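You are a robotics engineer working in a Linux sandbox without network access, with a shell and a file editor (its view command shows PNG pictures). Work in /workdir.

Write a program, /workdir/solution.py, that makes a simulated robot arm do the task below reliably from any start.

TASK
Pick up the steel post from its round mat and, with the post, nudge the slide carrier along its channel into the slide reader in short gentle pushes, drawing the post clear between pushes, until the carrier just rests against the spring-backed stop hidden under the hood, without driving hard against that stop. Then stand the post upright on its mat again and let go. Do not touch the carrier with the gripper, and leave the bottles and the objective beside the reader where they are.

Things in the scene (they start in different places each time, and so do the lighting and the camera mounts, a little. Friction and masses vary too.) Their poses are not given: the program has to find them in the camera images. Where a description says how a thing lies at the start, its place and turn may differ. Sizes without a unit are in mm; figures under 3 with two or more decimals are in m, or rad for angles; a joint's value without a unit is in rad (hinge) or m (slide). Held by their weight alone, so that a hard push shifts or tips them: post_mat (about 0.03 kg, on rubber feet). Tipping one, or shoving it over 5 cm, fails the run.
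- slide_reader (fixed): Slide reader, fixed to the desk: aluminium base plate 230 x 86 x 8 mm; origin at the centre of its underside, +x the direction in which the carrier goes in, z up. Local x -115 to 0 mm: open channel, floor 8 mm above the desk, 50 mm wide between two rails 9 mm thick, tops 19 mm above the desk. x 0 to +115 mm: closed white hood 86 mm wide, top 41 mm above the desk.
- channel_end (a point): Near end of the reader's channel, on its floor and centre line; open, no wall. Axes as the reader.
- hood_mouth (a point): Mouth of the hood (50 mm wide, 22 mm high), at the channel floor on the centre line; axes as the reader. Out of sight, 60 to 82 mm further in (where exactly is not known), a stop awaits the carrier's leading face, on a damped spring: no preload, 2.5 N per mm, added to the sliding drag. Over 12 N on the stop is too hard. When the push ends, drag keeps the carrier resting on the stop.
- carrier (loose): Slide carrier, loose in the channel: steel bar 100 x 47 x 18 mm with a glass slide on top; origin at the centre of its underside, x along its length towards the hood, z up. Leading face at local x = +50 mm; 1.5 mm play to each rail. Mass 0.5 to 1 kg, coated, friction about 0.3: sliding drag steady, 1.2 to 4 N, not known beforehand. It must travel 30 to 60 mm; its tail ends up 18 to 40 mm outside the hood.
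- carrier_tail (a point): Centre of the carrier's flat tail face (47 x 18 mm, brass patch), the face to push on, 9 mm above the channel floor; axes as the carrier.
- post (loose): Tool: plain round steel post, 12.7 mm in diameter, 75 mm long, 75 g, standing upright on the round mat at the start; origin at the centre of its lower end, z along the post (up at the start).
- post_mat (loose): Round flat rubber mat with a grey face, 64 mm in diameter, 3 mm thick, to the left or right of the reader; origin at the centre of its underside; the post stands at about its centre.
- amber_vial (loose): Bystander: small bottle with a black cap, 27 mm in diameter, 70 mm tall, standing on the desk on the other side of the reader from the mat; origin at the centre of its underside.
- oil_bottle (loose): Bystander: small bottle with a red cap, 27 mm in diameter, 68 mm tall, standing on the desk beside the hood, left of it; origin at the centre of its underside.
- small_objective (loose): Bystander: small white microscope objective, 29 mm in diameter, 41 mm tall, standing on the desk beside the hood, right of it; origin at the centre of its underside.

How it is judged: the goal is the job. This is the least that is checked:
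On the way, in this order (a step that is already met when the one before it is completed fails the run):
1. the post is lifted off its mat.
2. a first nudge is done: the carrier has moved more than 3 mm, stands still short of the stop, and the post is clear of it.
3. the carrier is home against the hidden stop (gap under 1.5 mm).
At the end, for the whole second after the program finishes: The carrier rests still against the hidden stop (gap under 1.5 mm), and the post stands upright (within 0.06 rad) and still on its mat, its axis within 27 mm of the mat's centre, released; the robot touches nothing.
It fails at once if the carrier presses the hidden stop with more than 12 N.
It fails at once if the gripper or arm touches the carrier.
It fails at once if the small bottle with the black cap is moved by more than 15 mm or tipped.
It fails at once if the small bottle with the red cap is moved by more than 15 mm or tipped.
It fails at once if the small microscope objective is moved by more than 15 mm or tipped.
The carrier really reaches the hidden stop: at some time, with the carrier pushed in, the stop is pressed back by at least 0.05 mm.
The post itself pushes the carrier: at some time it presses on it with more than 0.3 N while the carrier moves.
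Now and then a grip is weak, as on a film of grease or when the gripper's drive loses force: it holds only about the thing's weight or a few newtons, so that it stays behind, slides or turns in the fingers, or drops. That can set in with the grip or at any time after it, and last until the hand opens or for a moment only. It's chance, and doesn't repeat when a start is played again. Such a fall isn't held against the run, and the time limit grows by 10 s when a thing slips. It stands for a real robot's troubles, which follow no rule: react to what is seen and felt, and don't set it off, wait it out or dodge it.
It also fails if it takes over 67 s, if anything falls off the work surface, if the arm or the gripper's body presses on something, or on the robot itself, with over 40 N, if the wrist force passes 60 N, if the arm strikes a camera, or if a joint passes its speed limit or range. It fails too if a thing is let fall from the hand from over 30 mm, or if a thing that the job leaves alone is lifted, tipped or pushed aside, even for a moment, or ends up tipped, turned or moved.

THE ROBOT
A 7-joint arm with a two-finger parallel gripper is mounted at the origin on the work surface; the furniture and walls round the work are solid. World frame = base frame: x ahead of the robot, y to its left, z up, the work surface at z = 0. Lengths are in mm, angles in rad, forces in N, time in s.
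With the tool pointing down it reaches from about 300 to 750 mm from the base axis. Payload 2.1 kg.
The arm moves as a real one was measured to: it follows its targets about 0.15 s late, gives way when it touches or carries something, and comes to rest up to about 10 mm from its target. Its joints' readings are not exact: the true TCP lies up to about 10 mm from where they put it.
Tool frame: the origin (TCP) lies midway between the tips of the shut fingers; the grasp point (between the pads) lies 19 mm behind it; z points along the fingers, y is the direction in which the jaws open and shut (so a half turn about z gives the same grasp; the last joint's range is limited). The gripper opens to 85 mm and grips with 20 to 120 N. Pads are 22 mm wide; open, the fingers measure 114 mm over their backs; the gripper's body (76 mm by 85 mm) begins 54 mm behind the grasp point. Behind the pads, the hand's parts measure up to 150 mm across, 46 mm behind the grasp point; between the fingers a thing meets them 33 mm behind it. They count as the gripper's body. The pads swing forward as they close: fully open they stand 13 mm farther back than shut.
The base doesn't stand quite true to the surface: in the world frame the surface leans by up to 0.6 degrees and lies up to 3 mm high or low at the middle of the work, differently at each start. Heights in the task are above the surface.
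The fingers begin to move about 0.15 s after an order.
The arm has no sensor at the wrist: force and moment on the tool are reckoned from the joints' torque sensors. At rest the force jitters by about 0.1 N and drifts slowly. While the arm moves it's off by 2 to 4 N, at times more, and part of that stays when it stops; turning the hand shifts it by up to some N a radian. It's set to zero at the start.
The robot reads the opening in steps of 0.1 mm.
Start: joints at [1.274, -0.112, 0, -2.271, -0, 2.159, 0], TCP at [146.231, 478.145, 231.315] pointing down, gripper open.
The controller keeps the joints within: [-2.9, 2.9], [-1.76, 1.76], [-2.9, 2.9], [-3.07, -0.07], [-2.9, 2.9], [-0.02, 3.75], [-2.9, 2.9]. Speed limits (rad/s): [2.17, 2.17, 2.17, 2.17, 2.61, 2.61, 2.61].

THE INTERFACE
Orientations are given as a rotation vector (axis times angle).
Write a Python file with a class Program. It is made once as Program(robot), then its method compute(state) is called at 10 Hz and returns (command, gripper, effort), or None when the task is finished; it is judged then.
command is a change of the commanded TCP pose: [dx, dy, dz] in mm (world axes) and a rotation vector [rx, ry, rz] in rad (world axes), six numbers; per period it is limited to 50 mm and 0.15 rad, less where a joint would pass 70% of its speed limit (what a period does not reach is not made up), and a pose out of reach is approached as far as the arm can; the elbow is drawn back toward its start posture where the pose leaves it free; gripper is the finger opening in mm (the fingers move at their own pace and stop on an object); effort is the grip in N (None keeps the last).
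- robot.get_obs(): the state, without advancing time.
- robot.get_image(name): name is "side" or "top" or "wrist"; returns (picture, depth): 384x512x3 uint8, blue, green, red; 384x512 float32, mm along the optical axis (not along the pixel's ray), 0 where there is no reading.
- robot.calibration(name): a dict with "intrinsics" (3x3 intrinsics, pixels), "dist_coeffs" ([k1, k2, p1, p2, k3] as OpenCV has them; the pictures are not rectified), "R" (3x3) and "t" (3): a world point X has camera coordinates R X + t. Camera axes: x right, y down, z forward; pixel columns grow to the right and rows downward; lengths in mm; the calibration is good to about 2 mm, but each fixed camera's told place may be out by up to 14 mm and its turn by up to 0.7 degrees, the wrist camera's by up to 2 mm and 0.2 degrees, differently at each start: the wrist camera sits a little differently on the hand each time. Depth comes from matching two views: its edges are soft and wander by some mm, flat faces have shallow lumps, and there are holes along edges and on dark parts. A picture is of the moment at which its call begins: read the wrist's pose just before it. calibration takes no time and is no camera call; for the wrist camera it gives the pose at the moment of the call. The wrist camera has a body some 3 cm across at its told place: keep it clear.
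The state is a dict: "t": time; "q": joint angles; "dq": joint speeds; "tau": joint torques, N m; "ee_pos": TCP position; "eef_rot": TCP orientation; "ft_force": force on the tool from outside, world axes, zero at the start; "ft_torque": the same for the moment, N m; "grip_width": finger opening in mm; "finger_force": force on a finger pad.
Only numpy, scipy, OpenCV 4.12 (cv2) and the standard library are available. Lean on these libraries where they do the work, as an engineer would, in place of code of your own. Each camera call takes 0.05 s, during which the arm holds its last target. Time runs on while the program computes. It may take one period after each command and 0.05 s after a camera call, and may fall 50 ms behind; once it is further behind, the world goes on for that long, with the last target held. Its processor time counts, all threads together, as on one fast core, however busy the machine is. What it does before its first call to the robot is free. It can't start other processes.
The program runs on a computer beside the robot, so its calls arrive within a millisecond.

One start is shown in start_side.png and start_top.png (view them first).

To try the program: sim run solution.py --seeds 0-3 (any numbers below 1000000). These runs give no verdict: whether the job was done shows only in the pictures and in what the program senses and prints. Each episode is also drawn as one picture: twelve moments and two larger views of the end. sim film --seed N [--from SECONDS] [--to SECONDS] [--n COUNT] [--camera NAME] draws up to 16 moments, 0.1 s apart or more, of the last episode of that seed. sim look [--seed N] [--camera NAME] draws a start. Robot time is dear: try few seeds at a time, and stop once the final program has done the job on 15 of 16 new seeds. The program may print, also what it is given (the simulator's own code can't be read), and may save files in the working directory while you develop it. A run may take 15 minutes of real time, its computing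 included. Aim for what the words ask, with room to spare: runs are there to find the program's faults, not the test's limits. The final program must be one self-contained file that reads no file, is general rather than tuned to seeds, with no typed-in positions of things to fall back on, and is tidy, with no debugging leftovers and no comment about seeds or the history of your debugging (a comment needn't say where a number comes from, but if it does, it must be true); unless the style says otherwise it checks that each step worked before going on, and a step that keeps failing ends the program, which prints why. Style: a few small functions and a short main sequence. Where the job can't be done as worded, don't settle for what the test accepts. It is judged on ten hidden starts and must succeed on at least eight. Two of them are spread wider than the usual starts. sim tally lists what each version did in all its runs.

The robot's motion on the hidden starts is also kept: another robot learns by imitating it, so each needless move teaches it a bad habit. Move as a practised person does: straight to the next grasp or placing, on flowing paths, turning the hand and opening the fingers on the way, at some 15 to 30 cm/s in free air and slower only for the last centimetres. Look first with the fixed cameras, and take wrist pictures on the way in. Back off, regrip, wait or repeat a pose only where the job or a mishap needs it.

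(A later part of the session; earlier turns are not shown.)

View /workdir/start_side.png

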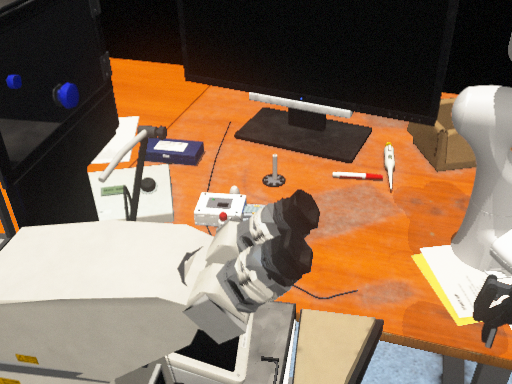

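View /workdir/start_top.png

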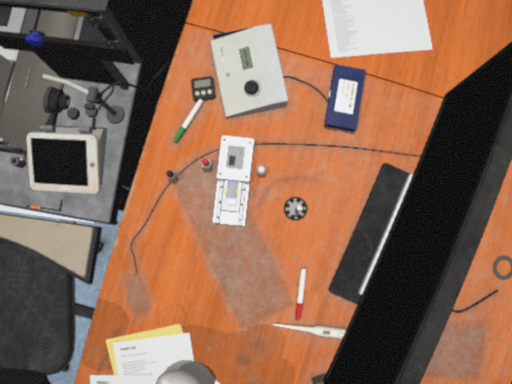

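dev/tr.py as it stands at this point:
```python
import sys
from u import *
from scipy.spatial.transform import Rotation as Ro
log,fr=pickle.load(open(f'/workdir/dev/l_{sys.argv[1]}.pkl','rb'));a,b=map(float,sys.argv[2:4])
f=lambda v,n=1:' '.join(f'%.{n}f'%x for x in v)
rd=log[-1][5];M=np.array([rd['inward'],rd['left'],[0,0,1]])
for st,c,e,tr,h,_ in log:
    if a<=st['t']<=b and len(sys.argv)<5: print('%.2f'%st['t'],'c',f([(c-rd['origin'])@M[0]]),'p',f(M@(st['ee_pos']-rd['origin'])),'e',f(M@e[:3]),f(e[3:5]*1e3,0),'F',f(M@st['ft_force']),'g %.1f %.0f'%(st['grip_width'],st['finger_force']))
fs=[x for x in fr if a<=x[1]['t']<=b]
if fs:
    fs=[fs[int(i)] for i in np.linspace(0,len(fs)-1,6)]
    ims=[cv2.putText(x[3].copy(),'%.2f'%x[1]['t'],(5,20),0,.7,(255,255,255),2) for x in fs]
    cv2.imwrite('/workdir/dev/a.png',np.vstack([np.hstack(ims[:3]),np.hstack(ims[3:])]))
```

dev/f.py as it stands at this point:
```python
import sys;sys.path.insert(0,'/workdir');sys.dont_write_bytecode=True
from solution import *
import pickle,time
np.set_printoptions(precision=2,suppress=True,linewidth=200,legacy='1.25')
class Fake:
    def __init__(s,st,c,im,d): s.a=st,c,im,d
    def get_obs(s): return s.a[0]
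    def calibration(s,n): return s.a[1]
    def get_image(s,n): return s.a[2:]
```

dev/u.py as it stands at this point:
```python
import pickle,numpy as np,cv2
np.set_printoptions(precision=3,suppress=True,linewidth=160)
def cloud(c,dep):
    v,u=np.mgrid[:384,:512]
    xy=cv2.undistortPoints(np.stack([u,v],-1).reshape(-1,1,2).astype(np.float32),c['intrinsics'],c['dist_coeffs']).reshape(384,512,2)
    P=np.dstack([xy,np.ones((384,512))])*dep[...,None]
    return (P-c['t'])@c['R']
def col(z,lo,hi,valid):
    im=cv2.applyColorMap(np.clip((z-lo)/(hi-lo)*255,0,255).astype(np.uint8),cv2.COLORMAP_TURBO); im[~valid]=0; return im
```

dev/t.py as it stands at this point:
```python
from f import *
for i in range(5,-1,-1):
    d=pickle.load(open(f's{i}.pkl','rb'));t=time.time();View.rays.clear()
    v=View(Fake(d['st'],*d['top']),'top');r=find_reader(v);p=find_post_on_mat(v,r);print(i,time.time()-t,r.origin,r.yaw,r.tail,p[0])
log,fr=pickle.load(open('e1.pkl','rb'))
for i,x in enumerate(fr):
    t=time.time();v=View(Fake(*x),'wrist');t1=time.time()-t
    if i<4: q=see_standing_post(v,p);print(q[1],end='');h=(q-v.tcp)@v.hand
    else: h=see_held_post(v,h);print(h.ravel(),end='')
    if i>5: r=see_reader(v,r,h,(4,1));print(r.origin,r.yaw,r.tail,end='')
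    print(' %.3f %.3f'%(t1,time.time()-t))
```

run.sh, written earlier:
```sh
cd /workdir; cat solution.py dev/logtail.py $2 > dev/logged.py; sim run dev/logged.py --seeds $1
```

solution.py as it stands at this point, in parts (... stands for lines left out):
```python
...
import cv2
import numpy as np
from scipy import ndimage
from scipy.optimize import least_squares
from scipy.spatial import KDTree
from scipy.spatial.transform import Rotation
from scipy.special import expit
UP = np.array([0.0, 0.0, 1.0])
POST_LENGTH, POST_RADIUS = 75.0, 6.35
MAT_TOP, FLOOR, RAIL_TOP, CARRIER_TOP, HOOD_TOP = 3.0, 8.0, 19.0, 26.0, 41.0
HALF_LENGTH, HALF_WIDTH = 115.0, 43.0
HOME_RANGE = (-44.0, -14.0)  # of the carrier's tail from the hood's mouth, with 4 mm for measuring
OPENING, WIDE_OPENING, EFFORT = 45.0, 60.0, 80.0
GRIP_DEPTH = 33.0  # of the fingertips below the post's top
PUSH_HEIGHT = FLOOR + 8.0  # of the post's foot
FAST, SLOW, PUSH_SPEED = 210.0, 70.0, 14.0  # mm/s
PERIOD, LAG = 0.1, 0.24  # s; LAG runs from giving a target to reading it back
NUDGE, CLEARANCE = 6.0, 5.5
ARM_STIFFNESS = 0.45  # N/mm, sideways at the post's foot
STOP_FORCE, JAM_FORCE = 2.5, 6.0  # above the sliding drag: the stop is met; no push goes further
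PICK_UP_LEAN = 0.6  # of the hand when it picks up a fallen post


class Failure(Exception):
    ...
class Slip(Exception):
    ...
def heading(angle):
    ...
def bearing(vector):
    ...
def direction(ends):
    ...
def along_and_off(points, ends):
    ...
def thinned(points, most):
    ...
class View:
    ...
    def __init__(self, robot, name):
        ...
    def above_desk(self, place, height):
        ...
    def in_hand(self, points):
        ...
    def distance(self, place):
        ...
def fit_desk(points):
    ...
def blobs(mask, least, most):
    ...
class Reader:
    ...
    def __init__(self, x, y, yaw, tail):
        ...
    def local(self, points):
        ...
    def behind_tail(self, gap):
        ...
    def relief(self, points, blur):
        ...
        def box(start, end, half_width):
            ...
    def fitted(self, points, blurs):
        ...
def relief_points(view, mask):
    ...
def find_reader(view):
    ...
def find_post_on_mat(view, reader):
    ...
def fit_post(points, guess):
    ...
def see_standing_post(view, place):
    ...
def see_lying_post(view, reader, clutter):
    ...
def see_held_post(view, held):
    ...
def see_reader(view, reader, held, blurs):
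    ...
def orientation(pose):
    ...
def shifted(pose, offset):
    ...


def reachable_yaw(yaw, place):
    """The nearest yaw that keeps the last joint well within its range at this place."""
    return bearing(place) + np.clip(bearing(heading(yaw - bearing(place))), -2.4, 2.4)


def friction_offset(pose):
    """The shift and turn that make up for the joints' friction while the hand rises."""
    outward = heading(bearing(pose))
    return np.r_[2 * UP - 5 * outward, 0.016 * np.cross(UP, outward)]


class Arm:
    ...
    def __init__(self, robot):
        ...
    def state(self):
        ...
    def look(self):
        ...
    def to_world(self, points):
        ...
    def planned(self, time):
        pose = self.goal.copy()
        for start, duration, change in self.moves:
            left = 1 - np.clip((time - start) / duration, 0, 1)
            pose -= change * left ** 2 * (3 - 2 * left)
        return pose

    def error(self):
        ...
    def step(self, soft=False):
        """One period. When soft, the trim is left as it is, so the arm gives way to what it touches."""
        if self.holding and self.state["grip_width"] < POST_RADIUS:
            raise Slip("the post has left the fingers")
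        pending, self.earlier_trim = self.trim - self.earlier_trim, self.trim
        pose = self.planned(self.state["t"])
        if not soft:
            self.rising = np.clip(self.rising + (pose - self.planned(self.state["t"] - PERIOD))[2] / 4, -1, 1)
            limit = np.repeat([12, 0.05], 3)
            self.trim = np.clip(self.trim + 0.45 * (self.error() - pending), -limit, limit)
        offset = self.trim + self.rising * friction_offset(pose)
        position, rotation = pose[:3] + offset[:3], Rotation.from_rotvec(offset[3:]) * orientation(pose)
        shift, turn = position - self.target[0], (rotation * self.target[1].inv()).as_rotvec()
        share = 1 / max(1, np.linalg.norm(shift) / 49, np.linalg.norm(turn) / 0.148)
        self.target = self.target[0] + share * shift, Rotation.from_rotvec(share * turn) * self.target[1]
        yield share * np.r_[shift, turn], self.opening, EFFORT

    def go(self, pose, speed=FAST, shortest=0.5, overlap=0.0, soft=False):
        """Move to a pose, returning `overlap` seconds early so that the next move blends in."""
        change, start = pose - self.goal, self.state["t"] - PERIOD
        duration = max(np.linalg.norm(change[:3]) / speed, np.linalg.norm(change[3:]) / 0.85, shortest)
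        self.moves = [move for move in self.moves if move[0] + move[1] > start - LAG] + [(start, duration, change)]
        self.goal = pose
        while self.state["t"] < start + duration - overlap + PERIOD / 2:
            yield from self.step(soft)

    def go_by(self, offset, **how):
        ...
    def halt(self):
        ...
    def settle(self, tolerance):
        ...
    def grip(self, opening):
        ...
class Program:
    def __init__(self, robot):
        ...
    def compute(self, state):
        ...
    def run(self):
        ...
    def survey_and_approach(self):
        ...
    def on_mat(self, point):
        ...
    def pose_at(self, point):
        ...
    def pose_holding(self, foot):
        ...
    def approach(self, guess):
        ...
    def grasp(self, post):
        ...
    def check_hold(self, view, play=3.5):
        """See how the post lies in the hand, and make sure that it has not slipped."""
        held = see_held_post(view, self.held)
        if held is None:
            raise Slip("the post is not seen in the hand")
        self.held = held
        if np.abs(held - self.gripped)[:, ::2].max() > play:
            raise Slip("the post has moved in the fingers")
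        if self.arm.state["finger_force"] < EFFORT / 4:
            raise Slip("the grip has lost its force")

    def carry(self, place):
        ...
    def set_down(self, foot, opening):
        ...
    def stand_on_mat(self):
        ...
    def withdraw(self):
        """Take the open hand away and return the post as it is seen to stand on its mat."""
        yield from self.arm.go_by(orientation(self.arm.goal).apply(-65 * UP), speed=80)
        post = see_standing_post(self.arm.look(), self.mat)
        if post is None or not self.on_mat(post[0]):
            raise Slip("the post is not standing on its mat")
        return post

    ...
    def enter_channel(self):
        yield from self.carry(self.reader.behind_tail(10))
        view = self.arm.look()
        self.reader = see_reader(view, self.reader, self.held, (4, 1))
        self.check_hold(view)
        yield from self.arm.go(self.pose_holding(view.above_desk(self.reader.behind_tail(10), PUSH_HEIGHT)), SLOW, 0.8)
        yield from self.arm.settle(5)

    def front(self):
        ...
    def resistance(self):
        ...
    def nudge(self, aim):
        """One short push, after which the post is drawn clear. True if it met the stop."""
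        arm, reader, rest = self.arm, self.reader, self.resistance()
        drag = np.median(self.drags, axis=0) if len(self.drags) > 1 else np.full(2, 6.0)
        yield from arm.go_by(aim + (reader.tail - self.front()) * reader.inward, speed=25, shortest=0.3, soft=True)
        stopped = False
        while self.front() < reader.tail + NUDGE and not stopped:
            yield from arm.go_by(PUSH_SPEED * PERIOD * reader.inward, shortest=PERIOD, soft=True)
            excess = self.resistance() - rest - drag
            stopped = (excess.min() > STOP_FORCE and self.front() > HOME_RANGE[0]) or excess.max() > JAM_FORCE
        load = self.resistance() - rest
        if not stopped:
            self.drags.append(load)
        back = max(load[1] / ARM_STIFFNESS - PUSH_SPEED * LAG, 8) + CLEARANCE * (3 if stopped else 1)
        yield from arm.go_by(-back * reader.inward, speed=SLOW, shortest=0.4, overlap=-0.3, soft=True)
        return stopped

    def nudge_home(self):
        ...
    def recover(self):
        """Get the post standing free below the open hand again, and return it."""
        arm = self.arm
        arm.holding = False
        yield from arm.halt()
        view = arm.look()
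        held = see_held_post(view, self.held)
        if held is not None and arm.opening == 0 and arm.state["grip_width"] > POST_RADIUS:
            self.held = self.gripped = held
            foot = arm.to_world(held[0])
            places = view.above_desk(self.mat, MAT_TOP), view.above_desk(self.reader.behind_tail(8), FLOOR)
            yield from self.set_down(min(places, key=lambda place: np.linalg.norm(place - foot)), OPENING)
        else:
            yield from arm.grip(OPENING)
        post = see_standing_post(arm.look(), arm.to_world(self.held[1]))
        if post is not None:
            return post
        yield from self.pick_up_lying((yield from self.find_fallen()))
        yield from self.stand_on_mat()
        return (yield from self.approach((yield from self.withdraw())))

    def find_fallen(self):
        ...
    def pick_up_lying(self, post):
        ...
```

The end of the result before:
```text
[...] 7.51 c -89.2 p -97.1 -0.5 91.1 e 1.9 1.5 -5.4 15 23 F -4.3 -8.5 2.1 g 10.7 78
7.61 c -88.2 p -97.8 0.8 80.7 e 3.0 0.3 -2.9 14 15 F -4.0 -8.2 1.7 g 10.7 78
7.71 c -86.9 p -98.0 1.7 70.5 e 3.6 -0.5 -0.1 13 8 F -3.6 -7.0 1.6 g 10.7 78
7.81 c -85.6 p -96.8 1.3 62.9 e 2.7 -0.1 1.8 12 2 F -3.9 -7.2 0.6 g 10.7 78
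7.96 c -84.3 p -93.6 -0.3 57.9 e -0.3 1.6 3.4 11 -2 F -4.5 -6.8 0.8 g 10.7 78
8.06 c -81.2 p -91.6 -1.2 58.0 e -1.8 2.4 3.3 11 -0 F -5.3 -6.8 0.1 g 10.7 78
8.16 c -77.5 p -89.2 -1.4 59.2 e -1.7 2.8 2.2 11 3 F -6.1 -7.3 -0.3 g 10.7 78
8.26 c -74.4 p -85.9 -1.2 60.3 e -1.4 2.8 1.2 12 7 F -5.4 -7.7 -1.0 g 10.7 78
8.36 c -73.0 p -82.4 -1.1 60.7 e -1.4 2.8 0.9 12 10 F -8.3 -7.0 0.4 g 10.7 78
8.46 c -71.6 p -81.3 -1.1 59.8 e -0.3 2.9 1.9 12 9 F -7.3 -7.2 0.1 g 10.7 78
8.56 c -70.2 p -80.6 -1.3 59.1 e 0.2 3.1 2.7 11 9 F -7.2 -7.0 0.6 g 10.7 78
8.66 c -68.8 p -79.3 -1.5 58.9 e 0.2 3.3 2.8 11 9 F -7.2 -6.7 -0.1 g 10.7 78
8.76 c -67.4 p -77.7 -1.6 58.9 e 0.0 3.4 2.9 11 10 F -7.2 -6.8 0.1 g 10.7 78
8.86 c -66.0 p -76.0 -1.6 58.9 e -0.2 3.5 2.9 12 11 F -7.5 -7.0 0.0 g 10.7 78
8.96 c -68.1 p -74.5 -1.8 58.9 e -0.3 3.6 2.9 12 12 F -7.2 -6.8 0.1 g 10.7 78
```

```bash
cd /workdir; python3 dev/tr.py 80697 5.3 13 | awk 'NR%2'; echo; python3 dev/tr.py 63829 5.5 11.5 | awk 'NR%2'
```

```text
5.37 c -70.9 p -75.5 -150.7 45.8 e -2.6 -0.9 3.1 -4 11 F -5.9 -4.7 5.0 g 10.7 78
5.62 c -82.5 p -75.0 -150.7 46.2 e -3.1 -0.9 3.9 -7 14 F -5.1 -4.3 0.3 g 10.7 78
5.82 c -84.5 p -75.7 -150.1 59.5 e -2.4 -1.5 6.5 -6 9 F -3.4 -3.5 -2.6 g 10.7 78
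6.07 c -86.4 p -77.6 -149.0 94.8 e -0.6 -1.6 -1.0 -7 7 F -4.2 -4.7 -1.5 g 11.8 33
6.27 c -88.0 p -79.1 -133.8 109.6 e -0.2 0.5 -6.2 -10 -0 F -3.6 -6.2 0.6 g 12.1 18
6.47 c -89.2 p -84.8 -100.5 102.6 e 3.3 -1.2 0.1 -17 -20 F -3.3 -6.2 0.7 g 12.1 18
6.67 c -88.0 p -87.5 -61.5 98.5 e 3.5 -2.6 3.4 -14 -29 F -2.3 -4.4 0.9 g 12.1 18
6.87 c -87.9 p -87.1 -28.3 100.5 e 0.8 -0.7 0.7 -1 -12 F -3.0 -4.7 -0.2 g 12.1 18
7.12 c -88.2 p -89.0 -3.6 101.6 e 0.7 3.5 -1.0 7 3 F -3.2 -5.3 -0.2 g 12.1 18
7.32 c -88.2 p -89.3 -2.3 101.5 e 1.0 2.3 -0.8 8 5 F -3.3 -5.9 0.0 g 12.1 18
7.57 c -84.1 p -89.1 -2.4 101.5 e 0.8 2.3 -0.9 9 6 F -3.5 -5.6 0.2 g 12.1 18
7.77 c -79.0 p -87.2 -2.0 98.9 e -0.5 2.3 -5.1 13 19 F -4.1 -4.5 2.1 g 12.1 18
7.97 c -77.1 p -87.8 0.0 79.6 e 2.0 1.3 -5.0 13 16 F -4.0 -4.0 1.9 g 12.1 18
8.17 c -74.3 p -87.6 1.5 55.2 e 3.4 0.7 2.3 10 5 F -4.3 -4.9 -0.9 g 12.1 18
8.37 c -73.5 p -80.1 1.7 51.0 e -3.7 0.7 3.3 11 7 F -3.7 -5.1 -1.5 g 12.1 18
8.57 c -77.1 p -77.3 1.8 52.7 e -6.5 0.6 1.6 13 12 F -4.6 -5.4 -1.6 g 12.1 18
8.77 c -81.2 p -77.3 1.5 52.7 e -6.5 0.9 1.6 12 12 F -4.3 -5.4 -1.5 g 12.1 18
8.97 c -85.1 p -78.9 1.6 52.2 e -5.0 0.8 2.1 8 7 F -3.2 -4.8 -1.3 g 12.1 18
9.17 c -87.5 p -81.2 2.2 51.4 e -2.6 0.2 2.9 2 0 F -2.8 -4.6 -1.1 g 12.1 18
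9.37 c -87.5 p -82.2 2.5 51.1 e -1.7 -0.2 2.4 -0 -2 F -2.6 -4.9 -1.1 g 12.1 18
9.57 c -87.5 p -83.4 2.6 50.3 e -0.4 -0.2 0.8 -1 -4 F -2.9 -4.5 -0.6 g 12.1 18
9.77 c -87.5 p -84.0 2.6 50.0 e 0.1 -0.2 -1.3 -2 -5 F -2.8 -4.4 1.5 g 12.1 18
9.97 c -87.5 p -84.6 2.6 49.6 e 0.8 -0.3 -1.3 -2 -6 F -2.7 -4.2 0.7 g 32.9 0
10.22 c -89.8 p -84.8 2.7 49.4 e 0.9 -0.4 -0.9 -3 -6 F -2.7 -4.2 0.6 g 45.0 0
10.42 c -93.8 p -85.2 3.2 49.7 e 0.9 -0.9 1.8 -9 -6 F -2.8 -4.2 0.2 g 45.0 0
10.62 c -93.7 p -87.0 3.7 53.8 e 2.3 -1.4 0.3 -15 -8 F -3.1 -3.7 -1.2 g 45.0 0
10.82 c -92.2 p -87.8 3.8 56.7 e 3.1 -1.5 -2.4 -15 -6 F -3.4 -3.9 -1.1 g 45.0 0
11.02 c -90.0 p -88.7 3.5 56.2 e 4.0 -1.2 -1.9 -13 -8 F -2.8 -3.2 -0.8 g 45.0 0
11.22 c -87.5 p -88.7 2.8 56.2 e 4.0 -0.5 -1.9 -9 -10 F -2.9 -3.1 -0.5 g 45.0 0
11.42 c -85.0 p -88.7 2.4 56.2 e 4.0 -0.1 -1.9 -6 -11 F -2.5 -3.3 -0.6 g 45.0 0
11.62 c -83.7 p -88.2 2.2 56.3 e 3.5 0.1 -2.1 -4 -9 F -2.3 -3.6 -0.4 g 45.0 0
11.82 c -83.7 p -87.8 2.2 56.5 e 3.1 0.1 -2.2 -3 -8 F -2.6 -3.5 -0.4 g 24.3 0
12.12 c -83.2 p -87.4 2.1 56.7 e 2.6 0.1 -2.4 -3 -7 F -2.7 -3.8 0.0 g 10.4 78
12.32 c -84.0 p -87.3 2.1 56.7 e 2.5 0.2 -1.3 -3 -6 F -2.5 -3.7 -0.1 g 10.4 78
12.52 c -83.2 p -87.3 1.8 56.7 e 1.9 0.6 1.9 -3 -6 F -2.9 -3.7 -0.3 g 10.4 78
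12.72 c -82.6 p -86.6 2.0 57.3 e 0.7 0.6 4.9 -2 -5 F -3.0 -3.4 -1.4 g 10.4 78
12.92 c -82.9 p -84.2 2.7 61.8 e -2.0 0.0 2.5 1 4 F -3.4 -3.3 -1.9 g 10.4 78

5.57 c 29.9 p 24.8 -190.0 45.7 e -3.4 -0.8 3.2 -3 12 F 2.6 -0.1 0.7 g 39.0 0
5.77 c 29.9 p 25.7 -189.2 45.2 e -4.2 -1.6 3.8 -8 18 F 0.5 -0.6 2.8 g 10.7 78
6.02 c 17.4 p 26.2 -189.9 46.1 e -4.7 -0.9 4.0 -8 19 F 2.4 0.3 -1.7 g 11.8 32
6.22 c 14.5 p 24.8 -190.4 62.1 e -3.3 -0.4 3.9 -3 9 F 3.1 0.8 -3.8 g 12.4 9
6.47 c 14.5 p 21.9 -189.9 93.3 e -0.4 -0.9 -5.5 -4 4 F 3.5 0.8 -0.4 g 12.4 9
6.67 c 14.5 p 19.2 -189.1 93.3 e 2.2 -1.7 -5.6 -8 -2 F 4.2 0.0 -0.2 g 12.4 9
6.92 c 26.3 p 17.7 -188.2 91.5 e 3.7 -2.5 -4.9 -11 -4 F 4.6 0.1 1.1 g 12.4 9
7.12 c 29.2 p 19.4 -189.5 75.8 e 2.6 -0.3 -5.1 2 -3 F 4.0 -0.3 1.4 g 12.4 9
7.32 c 31.2 p 19.4 -190.3 47.5 e 3.2 1.7 4.2 14 -8 F 3.8 0.4 0.6 g 12.4 9
7.52 c 32.9 p 23.2 -191.1 42.4 e -0.4 2.8 4.7 14 -2 F 2.2 0.0 0.7 g 12.4 9
7.72 c 30.7 p 28.7 -191.6 46.2 e -5.9 3.3 0.9 15 10 F 2.1 -0.3 -0.8 g 12.4 9
7.92 c 26.9 p 29.0 -190.7 46.0 e -6.2 2.4 1.1 11 13 F 2.1 -0.7 -0.7 g 12.4 9
8.12 c 23.0 p 28.7 -190.0 45.7 e -5.9 1.6 1.4 6 14 F 2.3 -0.8 -0.7 g 12.4 9
8.32 c 19.9 p 26.6 -188.5 44.8 e -3.8 0.2 2.2 -2 9 F 4.0 -0.5 0.4 g 12.4 9
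8.52 c 19.9 p 25.4 -187.6 44.3 e -2.7 -0.8 1.9 -6 6 F 4.1 -0.6 0.5 g 12.4 9
8.72 c 19.9 p 24.5 -186.7 43.4 e -1.7 -1.6 0.5 -10 6 F 4.0 -0.7 1.1 g 12.4 9
8.92 c 19.9 p 23.1 -185.7 42.1 e -0.4 -2.6 -0.7 -14 5 F 3.9 -1.1 1.1 g 12.4 9
9.12 c 19.9 p 21.9 -184.8 41.0 e 0.8 -3.5 -2.0 -17 4 F 4.5 -1.5 1.3 g 12.4 9
9.32 c 19.9 p 21.6 -184.3 40.6 e 1.2 -4.1 -4.0 -20 5 F 4.7 -1.8 1.9 g 12.4 9
9.52 c 19.9 p 21.3 -183.6 40.2 e 1.5 -4.7 -5.9 -22 5 F 5.1 -1.7 1.8 g 12.4 9
9.72 c 19.9 p 20.2 -183.1 39.3 e 2.5 -5.2 -6.6 -23 3 F 4.4 -1.3 1.4 g 18.3 0
9.97 c 19.4 p 18.9 -183.2 38.0 e 3.9 -5.1 -5.4 -24 1 F 4.1 -0.8 1.4 g 45.0 0
10.17 c 12.4 p 18.2 -184.5 37.9 e 3.7 -2.9 -1.5 -22 -5 F 3.6 -0.5 0.7 g 45.0 0
10.37 c 12.9 p 19.1 -184.9 41.0 e 0.9 -0.2 4.3 -20 -9 F 2.7 0.1 -0.9 g 45.0 0
10.57 c 12.8 p 19.3 -182.9 48.3 e -0.1 -1.4 -0.0 -11 -9 F 3.0 0.0 -2.1 g 45.0 0
10.77 c 12.8 p 16.4 -182.3 50.3 e 2.9 -1.9 -2.0 -8 -12 F 3.9 -0.2 -1.0 g 39.0 0
10.97 c 12.8 p 15.5 -182.3 50.1 e 3.8 -2.0 -1.7 -8 -14 F 2.0 -0.4 2.9 g 10.6 79
11.22 c 15.6 p 15.2 -182.2 50.5 e 4.0 -2.1 -1.1 -8 -14 F 3.7 0.1 -1.5 g 10.6 78
11.42 c 17.6 p 19.9 -183.8 61.5 e -0.6 -0.5 3.9 3 0 F 2.7 0.3 -3.2 g 10.6 78
```

```bash
cd /workdir; cat > dev/ed.py <<'E'
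s=open('solution.py').read()
def rep(a,b):
    global s
    assert s.count(a)==1,a; s=s.replace(a,b)
rep('''        if not soft:
            self.rising = np.clip(self.rising + (pose - self.planned(self.state["t"] - PERIOD))[2] / 4, -1, 1)
            limit = np.repeat([12, 0.05], 3)
            self.trim = np.clip(self.trim + 0.45 * (self.error() - pending), -limit, limit)
        offset = self.trim + self.rising * friction_offset(pose)
''','''        climb = (pose - self.planned(self.state["t"] - PERIOD))[2]
        if not soft:
            self.rising = np.clip(self.rising + climb / 4, -1, 1)
            self.trim = np.clip(self.trim + TRIM_GAIN * (self.error() - pending), -TRIM_LIMIT, TRIM_LIMIT)
        offset = self.trim + (self.rising + np.tanh(climb / 10)) * friction_offset(pose)
''')
rep('2 * UP - 5 * outward, 0.016 *','1.5 * UP - 4 * outward, 0.01 *')
rep('NUDGE, CLEARANCE =','TRIM_GAIN, TRIM_LIMIT = np.array([0.4, 0.4, 0.15, 0.3, 0.3, 0.3]), np.repeat([12, 0.05], 3)\nNUDGE, CLEARANCE =')
rep('''        for start, duration, change in self.moves:
            left = 1 - np.clip((time - start) / duration, 0, 1)
            pose -= change * left ** 2 * (3 - 2 * left)
''','''        for start, duration, change, bow in self.moves:
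            time_left = 1 - np.clip((time - start) / duration, 0, 1)
            way_left = time_left ** 2 * (3 - 2 * time_left)
            pose = shifted(pose - way_left * change, 4 * way_left * (1 - way_left) * bow)
''')
rep('pose = self.goal.copy()','pose = self.goal')
rep(''' > start - LAG] + [(start, duration, change)]
''',''' > start - LAG]
        self.moves.append((start, duration, change, bow_round_base(self.goal, pose)))
''')
rep('''def friction_offset''','''def bow_round_base(start, end):
    """How far the middle of a move must bow outwards so that the elbow does not fold up."""
    middle = (start + end) / 2
    reach = min(400, np.hypot(*start[:2]), np.hypot(*end[:2]))
    return max(reach - np.hypot(*middle[:2]), 0) * heading(bearing(middle))


def friction_offset''')
rep('''        yield from arm.go_by(aim + (reader.tail - self.front()) * reader.inward, speed=25, shortest=0.3, soft=True)''','''        gap = min(reader.tail - self.front(), CLEARANCE)
        yield from arm.go_by(aim + gap * reader.inward, shortest=0.3, soft=True)''')
rep('< EFFORT / 4','< EFFORT / 2')
rep('NUDGE, CLEARANCE = 6.0, 5.5','NUDGE, CLEARANCE = 6.0, 6.5')
rep('behind_tail(8)','behind_tail(10)')
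rep('''        if post is None or not self.on_mat''','''        if post is None or not self.on_mat''')
open('solution.py','w').write(s)
E
python3 dev/ed.py
cat > dev/inj.py <<'E'

_S={}
def inject(s,st,o):
    if 't0' not in _S and WHEN(s,st): _S['t0']=st['t']; print('INJECT',st['t'])
    if 't0' in _S and 'over' not in _S:
        if st['t']>_S['t0']+DUR or o[1]>0: _S['over']=1
        else: return o[0],WIDTH,o[2]
    return o
E
(cat dev/inj.py; echo "WHEN=lambda s,st: s.arm.holding;DUR=0.9;WIDTH=14") > dev/i_stay.py
(cat dev/inj.py; echo "WHEN=lambda s,st: s.arm.holding and np.linalg.norm((st['ee_pos']-s.mat)[:2])>20;DUR=0.3;WIDTH=15") > dev/i_drop.py
(cat dev/inj.py; echo "WHEN=lambda s,st: len(s.drags)==2;DUR=0.4;WIDTH=14") > dev/i_slide.py
bash dev/run.sh 12 dev/i_stay.py;bash dev/run.sh 13 dev/i_slide.py; bash dev/run.sh 14-15 dev/i_drop.py
```

```text
seed 12: ran (13.56 s, 0.06 s of it while the program computed)
  peaks (forces smoothed over 0.04 s; joint_speed as a share of its limit): {'wrist_N': 5.24, 'joint_speed': 0.7}
  printed:
    INJECT 4.0583
    Slip: the post has moved in the fingers.
    recover at 4.6 [ 0.1 -0.9 12.7  0.1 -0.9 12.7] 14.006 0.0181340187555179
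    Stopped: the arm does not reach its target.
    log 72259
seed 12 drawn, picture: /workdir/pics/film_21_12.png
1 run
seed 13: ran (1.35 s)
  peaks (forces smoothed over 0.04 s; joint_speed as a share of its limit): {'wrist_N': 0.04, 'joint_speed': 0.0}
  printed:
    Stopped: the slide reader was not found.
    log 36995
1 run
seed 14: ran (13.08 s, 0.08 s of it while the program computed)
  peaks (forces smoothed over 0.04 s; joint_speed as a share of its limit): {'wrist_N': 37.3, 'joint_speed': 0.49}
  printed:
    INJECT 5.7833
    Slip: the post has left the fingers.
    recover at 6.4 [-0.2  0.1  0.1  0.2  0.1  0.1] 0.0 0.0
    Stopped: the arm does not reach its target.
    log 40689
seed 15: ran (12.97 s, 0.07 s of it while the program computed)
  peaks (forces smoothed over 0.04 s; joint_speed as a share of its limit): {'wrist_N': 31.1, 'joint_speed': 0.3}
  printed:
    Slip: the post has moved in the fingers.
    recover at 6.4 [-0.6  0.1  4.9  0.5  0.1  4.9] 10.280999999999999 77.9684829711914
    Slip: the post has moved in the fingers.
    recover at 9.7 [6.4 5.4 4.2 6.5 5.4 5.6] 10.280999999999999 74.70045447349548
    Stopped: the arm does not reach its target.
    log 48846
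seed 14 drawn, picture: /workdir/pics/film_24_14.png
seed 15 drawn, picture: /workdir/pics/film_24_15.png
2 run
```

```bash
cd /workdir/dev; python3 tr.py 48846 5.8 12 | awk 'NR%2'; cp a.png a15.png; python3 tr.py 40689 8 13 | awk 'NR%3==0'; python3 tr.py 40689 5.5 13 q; cp a.png a14.png;  python3 tr.py 72259 3.9 13 | awk 'NR%3==0'; cp a.png a12.png
cat > t.py <<'E'
from f import *
from u import col
log,fr=pickle.load(open('l_36995.pkl','rb'))
v=View(Fake(*fr[0][1:]),'top')
level = ndimage.median_filter(np.abs(v.height - HOOD_TOP) < 8, 3)
m=ndimage.binary_opening(level, iterations=3)
print([len(b[0]) for b in blobs(m,100,99999)])
cv2.imwrite('b.png',np.hstack([v.picture,col(np.nan_to_num(v.height),-10,80,np.isfinite(v.height)),np.dstack([m*255]*3).astype(np.uint8)]))
for k in (72259,40689):
    log,fr=pickle.load(open(f'l_{k}.pkl','rb'));print(log[-1][0]['q'],log[-1][2],log[-1][3])
E
python3 t.py
```

View /workdir/dev/b.png

View /workdir/dev/a15.png

View /workdir/pics/film_24_14.png

View /workdir/dev/a12.png

```text
5.87 c 95.3 p 91.7 -155.9 44.0 e -1.8 -3.8 2.6 -17 11 F -1.4 -6.7 4.6 g 10.6 79
6.12 c 83.5 p 92.1 -156.7 44.7 e -2.2 -3.0 3.0 -15 11 F -0.5 -5.9 0.4 g 11.8 31
6.32 c 81.2 p 92.5 -158.8 58.4 e -2.6 -0.9 5.3 -4 8 F -0.3 -5.4 -1.8 g 10.3 78
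6.57 c 84.5 p 90.3 -158.9 87.1 e -0.4 -0.8 -1.6 -1 11 F 0.3 -4.4 -0.5 g 10.3 78
6.77 c 84.5 p 87.7 -159.2 86.6 e 2.2 -0.5 -1.1 -3 8 F 0.7 -4.4 0.3 g 10.3 78
7.02 c 97.7 p 86.8 -159.0 85.4 e 3.2 -0.6 -1.3 -5 7 F 1.1 -4.5 1.8 g 10.3 78
7.22 c 100.6 p 87.5 -157.8 72.0 e 3.3 0.3 -4.8 -1 3 F 0.7 -5.4 2.9 g 10.3 78
7.42 c 99.9 p 89.0 -157.0 49.9 e 2.6 1.3 1.7 3 -4 F -0.5 -5.7 0.6 g 10.3 78
7.62 c 101.0 p 93.8 -155.6 51.2 e -2.2 0.1 -0.2 5 4 F -1.4 -5.5 0.7 g 10.3 78
7.82 c 101.0 p 93.6 -154.9 50.3 e -2.0 -0.7 -1.3 1 5 F -1.2 -5.6 1.1 g 10.3 78
8.02 c 101.0 p 92.9 -154.8 48.5 e -1.3 -0.8 -1.9 -2 4 F -1.3 -5.6 3.6 g 10.3 79
8.22 c 100.5 p 92.8 -154.8 48.1 e -1.2 -0.7 -3.1 -2 4 F -0.5 -5.4 2.6 g 16.2 0
8.47 c 100.8 p 92.1 -154.9 46.6 e -0.5 -0.6 -1.6 -4 1 F -0.2 -5.2 2.7 g 45.0 0
8.67 c 103.9 p 94.8 -154.6 48.8 e 0.4 -0.2 -1.9 0 5 F -1.6 -5.5 0.9 g 45.0 0
8.87 c 107.6 p 101.8 -152.5 54.7 e 1.9 -0.3 -3.6 6 15 F -1.8 -5.2 0.9 g 45.0 0
9.07 c 109.3 p 105.0 -152.1 56.3 e 1.5 -0.1 -3.7 4 8 F -1.7 -5.4 1.3 g 45.0 0
9.27 c 109.8 p 106.5 -152.4 53.7 e 0.0 0.2 -1.1 3 1 F -0.9 -4.9 2.3 g 45.0 0
9.47 c 109.8 p 107.3 -152.4 52.9 e -0.8 0.1 -0.3 2 -2 F -1.3 -5.2 2.3 g 39.0 0
9.67 c 109.8 p 106.0 -152.5 53.3 e 0.5 0.3 -0.7 -2 -8 F -7.4 -5.6 10.2 g 10.7 77
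9.92 c 109.8 p 105.6 -152.4 54.0 e 0.9 0.2 -1.4 -5 -10 F -0.9 -5.4 1.9 g 10.3 75
10.12 c 109.8 p 105.7 -152.4 54.0 e 0.9 0.1 -1.4 -5 -10 F -1.1 -5.3 2.2 g 10.3 75
10.37 c 114.1 p 105.7 -153.3 53.8 e 0.6 0.8 -1.7 -1 -15 F -1.5 -3.6 4.3 g 10.3 75
10.57 c 111.8 p 106.5 -157.7 53.0 e -4.1 2.4 -8.2 26 -47 F -4.6 -2.1 17.4 g 10.3 80
10.77 c 106.2 p 105.7 -165.2 52.0 e -7.0 7.4 -13.8 12 -29 F -3.0 -5.5 22.0 g 10.3 82
10.97 c 102.3 p 105.2 -164.2 52.0 e -6.6 6.3 -14.1 -10 9 F -4.4 -11.6 27.4 g 10.3 84
11.17 c 98.7 p 104.5 -161.2 52.4 e -5.9 3.2 -14.5 -1 18 F -3.0 -15.1 29.7 g 10.3 83
11.37 c 95.6 p 103.7 -160.1 52.6 e -5.0 2.1 -14.7 6 22 F -1.1 -16.1 29.7 g 10.3 82
11.57 c 94.7 p 103.2 -159.8 52.7 e -4.6 1.8 -14.8 7 23 F -0.2 -16.1 29.0 g 10.3 80
8.33 c -15.3 p -12.3 71.0 173.2 e 1.4 -1.9 -3.2 2 14 F 1.2 0.3 -0.1 g 84.9 0
8.68 c -2.2 p -13.7 69.4 169.3 e 4.1 1.6 -3.1 15 -8 F 0.3 1.2 2.1 g 65.9 0
8.98 c 11.4 p -0.9 75.5 142.2 e -0.7 6.1 1.5 21 -21 F 0.0 0.2 0.4 g 29.9 0
9.28 c 21.4 p 10.4 96.3 108.7 e -0.8 0.3 3.4 12 1 F -0.7 -0.3 1.6 g 29.9 0
9.58 c 28.9 p 18.1 108.6 81.8 e 1.5 1.3 2.2 23 20 F -0.0 0.8 1.0 g 29.9 0
9.88 c 31.8 p 23.4 114.4 66.6 e 0.4 1.1 2.7 14 8 F -1.6 1.1 2.8 g 29.9 2
10.18 c 30.1 p 30.1 116.6 65.7 e -6.3 -1.1 -13.2 -19 10 F -2.1 3.2 14.2 g 29.9 7
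10.48 c 24.5 p 23.4 120.4 40.1 e 0.4 -4.9 -9.6 -36 -6 F -5.4 6.6 30.2 g 29.9 15
10.78 c 22.0 p 27.5 115.7 40.0 e -3.7 -0.1 -25.5 -30 18 F -5.2 4.5 28.9 g 29.9 12
11.08 c 17.7 p 29.5 115.8 38.4 e -5.7 -0.2 -26.2 -22 23 F -4.8 6.1 33.2 g 29.9 14
11.38 c 13.6 p 29.9 115.0 37.9 e -6.1 0.5 -25.7 -16 25 F -5.1 7.6 36.3 g 29.9 15
11.68 c 13.2 p 29.3 115.0 37.5 e -5.5 0.5 -25.3 -6 25 F -4.0 7.7 36.1 g 29.9 16
4.21 c -103.8 p -102.9 114.1 44.6 e -0.1 -0.3 4.2 -6 -6 F -3.4 0.2 4.5 g 10.7 78
4.51 c -111.5 p -101.1 114.3 57.3 e -1.9 -0.5 8.4 -2 -1 F -1.7 1.3 -3.4 g 14.0 0
4.86 c -108.3 p -101.7 115.1 89.2 e -1.3 -1.4 -1.8 -13 11 F -1.1 0.5 -1.3 g 14.0 0
5.21 c -107.9 p -104.1 116.0 87.6 e 1.1 -2.3 -0.1 -12 6 F -0.5 0.3 -0.1 g 14.0 0
5.51 c -106.3 p -104.5 112.2 88.2 e 1.7 1.4 1.4 8 7 F -1.3 1.3 -0.4 g 0.0 0
5.81 c -105.7 p -103.5 111.5 89.5 e 0.8 2.2 -1.4 12 6 F -1.6 0.9 -1.0 g 0.0 0
6.11 c -105.7 p -103.7 111.7 89.1 e 1.0 2.0 -4.6 11 6 F -0.9 0.6 -0.2 g 0.0 0
6.41 c -105.7 p -105.6 111.9 85.6 e 2.9 1.8 -4.6 12 -2 F -0.1 -0.5 0.7 g 0.0 0
6.71 c -105.7 p -107.4 112.1 82.3 e 4.7 1.6 -4.9 12 -10 F -0.1 -1.0 1.3 g 0.0 0
7.01 c -106.2 p -107.3 111.9 81.5 e 4.5 1.8 -5.8 12 -11 F 0.4 -0.7 2.5 g 20.9 1
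7.36 c -107.0 p -106.4 112.4 81.7 e 3.6 1.3 -2.2 10 -10 F -1.4 -1.0 -0.1 g 51.0 0
7.66 c -108.6 p -92.3 116.5 144.3 e -10.4 -2.9 7.7 -19 7 F -0.2 -0.8 -0.8 g 84.9 0
8.01 c -109.8 p -107.3 114.9 176.2 e 4.6 -1.2 -6.2 -12 2 F -0.0 -0.7 1.3 g 84.9 0
8.36 c -103.2 p -109.3 115.3 172.8 e 6.6 -1.7 -2.8 -3 -6 F -0.8 -0.8 1.7 g 84.9 0
8.66 c -87.0 p -100.0 111.9 168.4 e -1.2 1.7 -2.8 5 -8 F -2.5 0.6 2.1 g 51.1 0
8.96 c -85.9 p -89.1 108.6 147.1 e -7.3 5.0 4.8 27 -11 F -1.7 0.9 1.9 g 29.9 0
9.26 c -83.0 p -87.7 113.5 127.1 e -2.0 -0.0 5.5 22 -8 F -0.5 -0.7 2.2 g 29.9 0
9.56 c -75.4 p -84.8 116.2 114.5 e 2.4 -2.8 -2.9 9 -3 F -2.0 0.2 1.1 g 29.9 0
9.86 c -68.1 p -78.6 113.1 111.3 e 2.7 0.3 -18.5 75 -42 F -2.0 2.1 0.8 g 29.9 0
10.16 c -62.2 p -78.1 105.5 102.6 e 6.7 7.8 -22.6 138 -61 F -0.3 2.0 0.2 g 29.9 0
10.46 c -56.2 p -70.7 111.9 85.2 e 0.5 1.3 -15.9 138 -55 F -0.9 1.5 0.6 g 29.9 0
10.76 c -57.7 p -67.6 114.5 64.0 e -2.5 -1.2 -14.4 134 -57 F -0.9 1.4 2.0 g 29.9 0
11.06 c -59.7 p -69.5 112.7 42.7 e -0.7 0.6 -14.4 131 -57 F -1.2 1.2 0.9 g 29.9 0
11.36 c -61.9 p -70.1 112.8 30.5 e -0.1 0.4 -13.7 135 -61 F -1.8 0.4 0.7 g 29.9 0
11.66 c -62.1 p -69.2 112.3 31.3 e -1.0 1.0 -14.7 142 -59 F -1.6 1.2 0.2 g 29.9 0
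11.96 c -63.4 p -68.2 112.2 31.9 e -2.0 1.0 -15.3 148 -57 F -1.9 1.4 0.2 g 29.9 0
12.26 c -65.0 p -69.1 112.5 31.4 e -1.1 0.8 -14.8 152 -57 F -1.1 0.9 0.1 g 29.9 0
[2782, 232, 340, 5653, 150, 380]
[ 0.488  0.268 -0.403 -2.474  2.211  2.973 -2.511] [ -1.157   0.593 -14.818   0.152  -0.057  -0.278] [  0.221   7.352 -12.      0.05   -0.05   -0.05 ]
[-0.626  0.375  0.118 -2.267  1.012  2.453 -2.337] [ -5.302  -1.42  -25.185  -0.003   0.025  -0.007] [-12.     -7.683 -12.     -0.04    0.05   -0.018]
```

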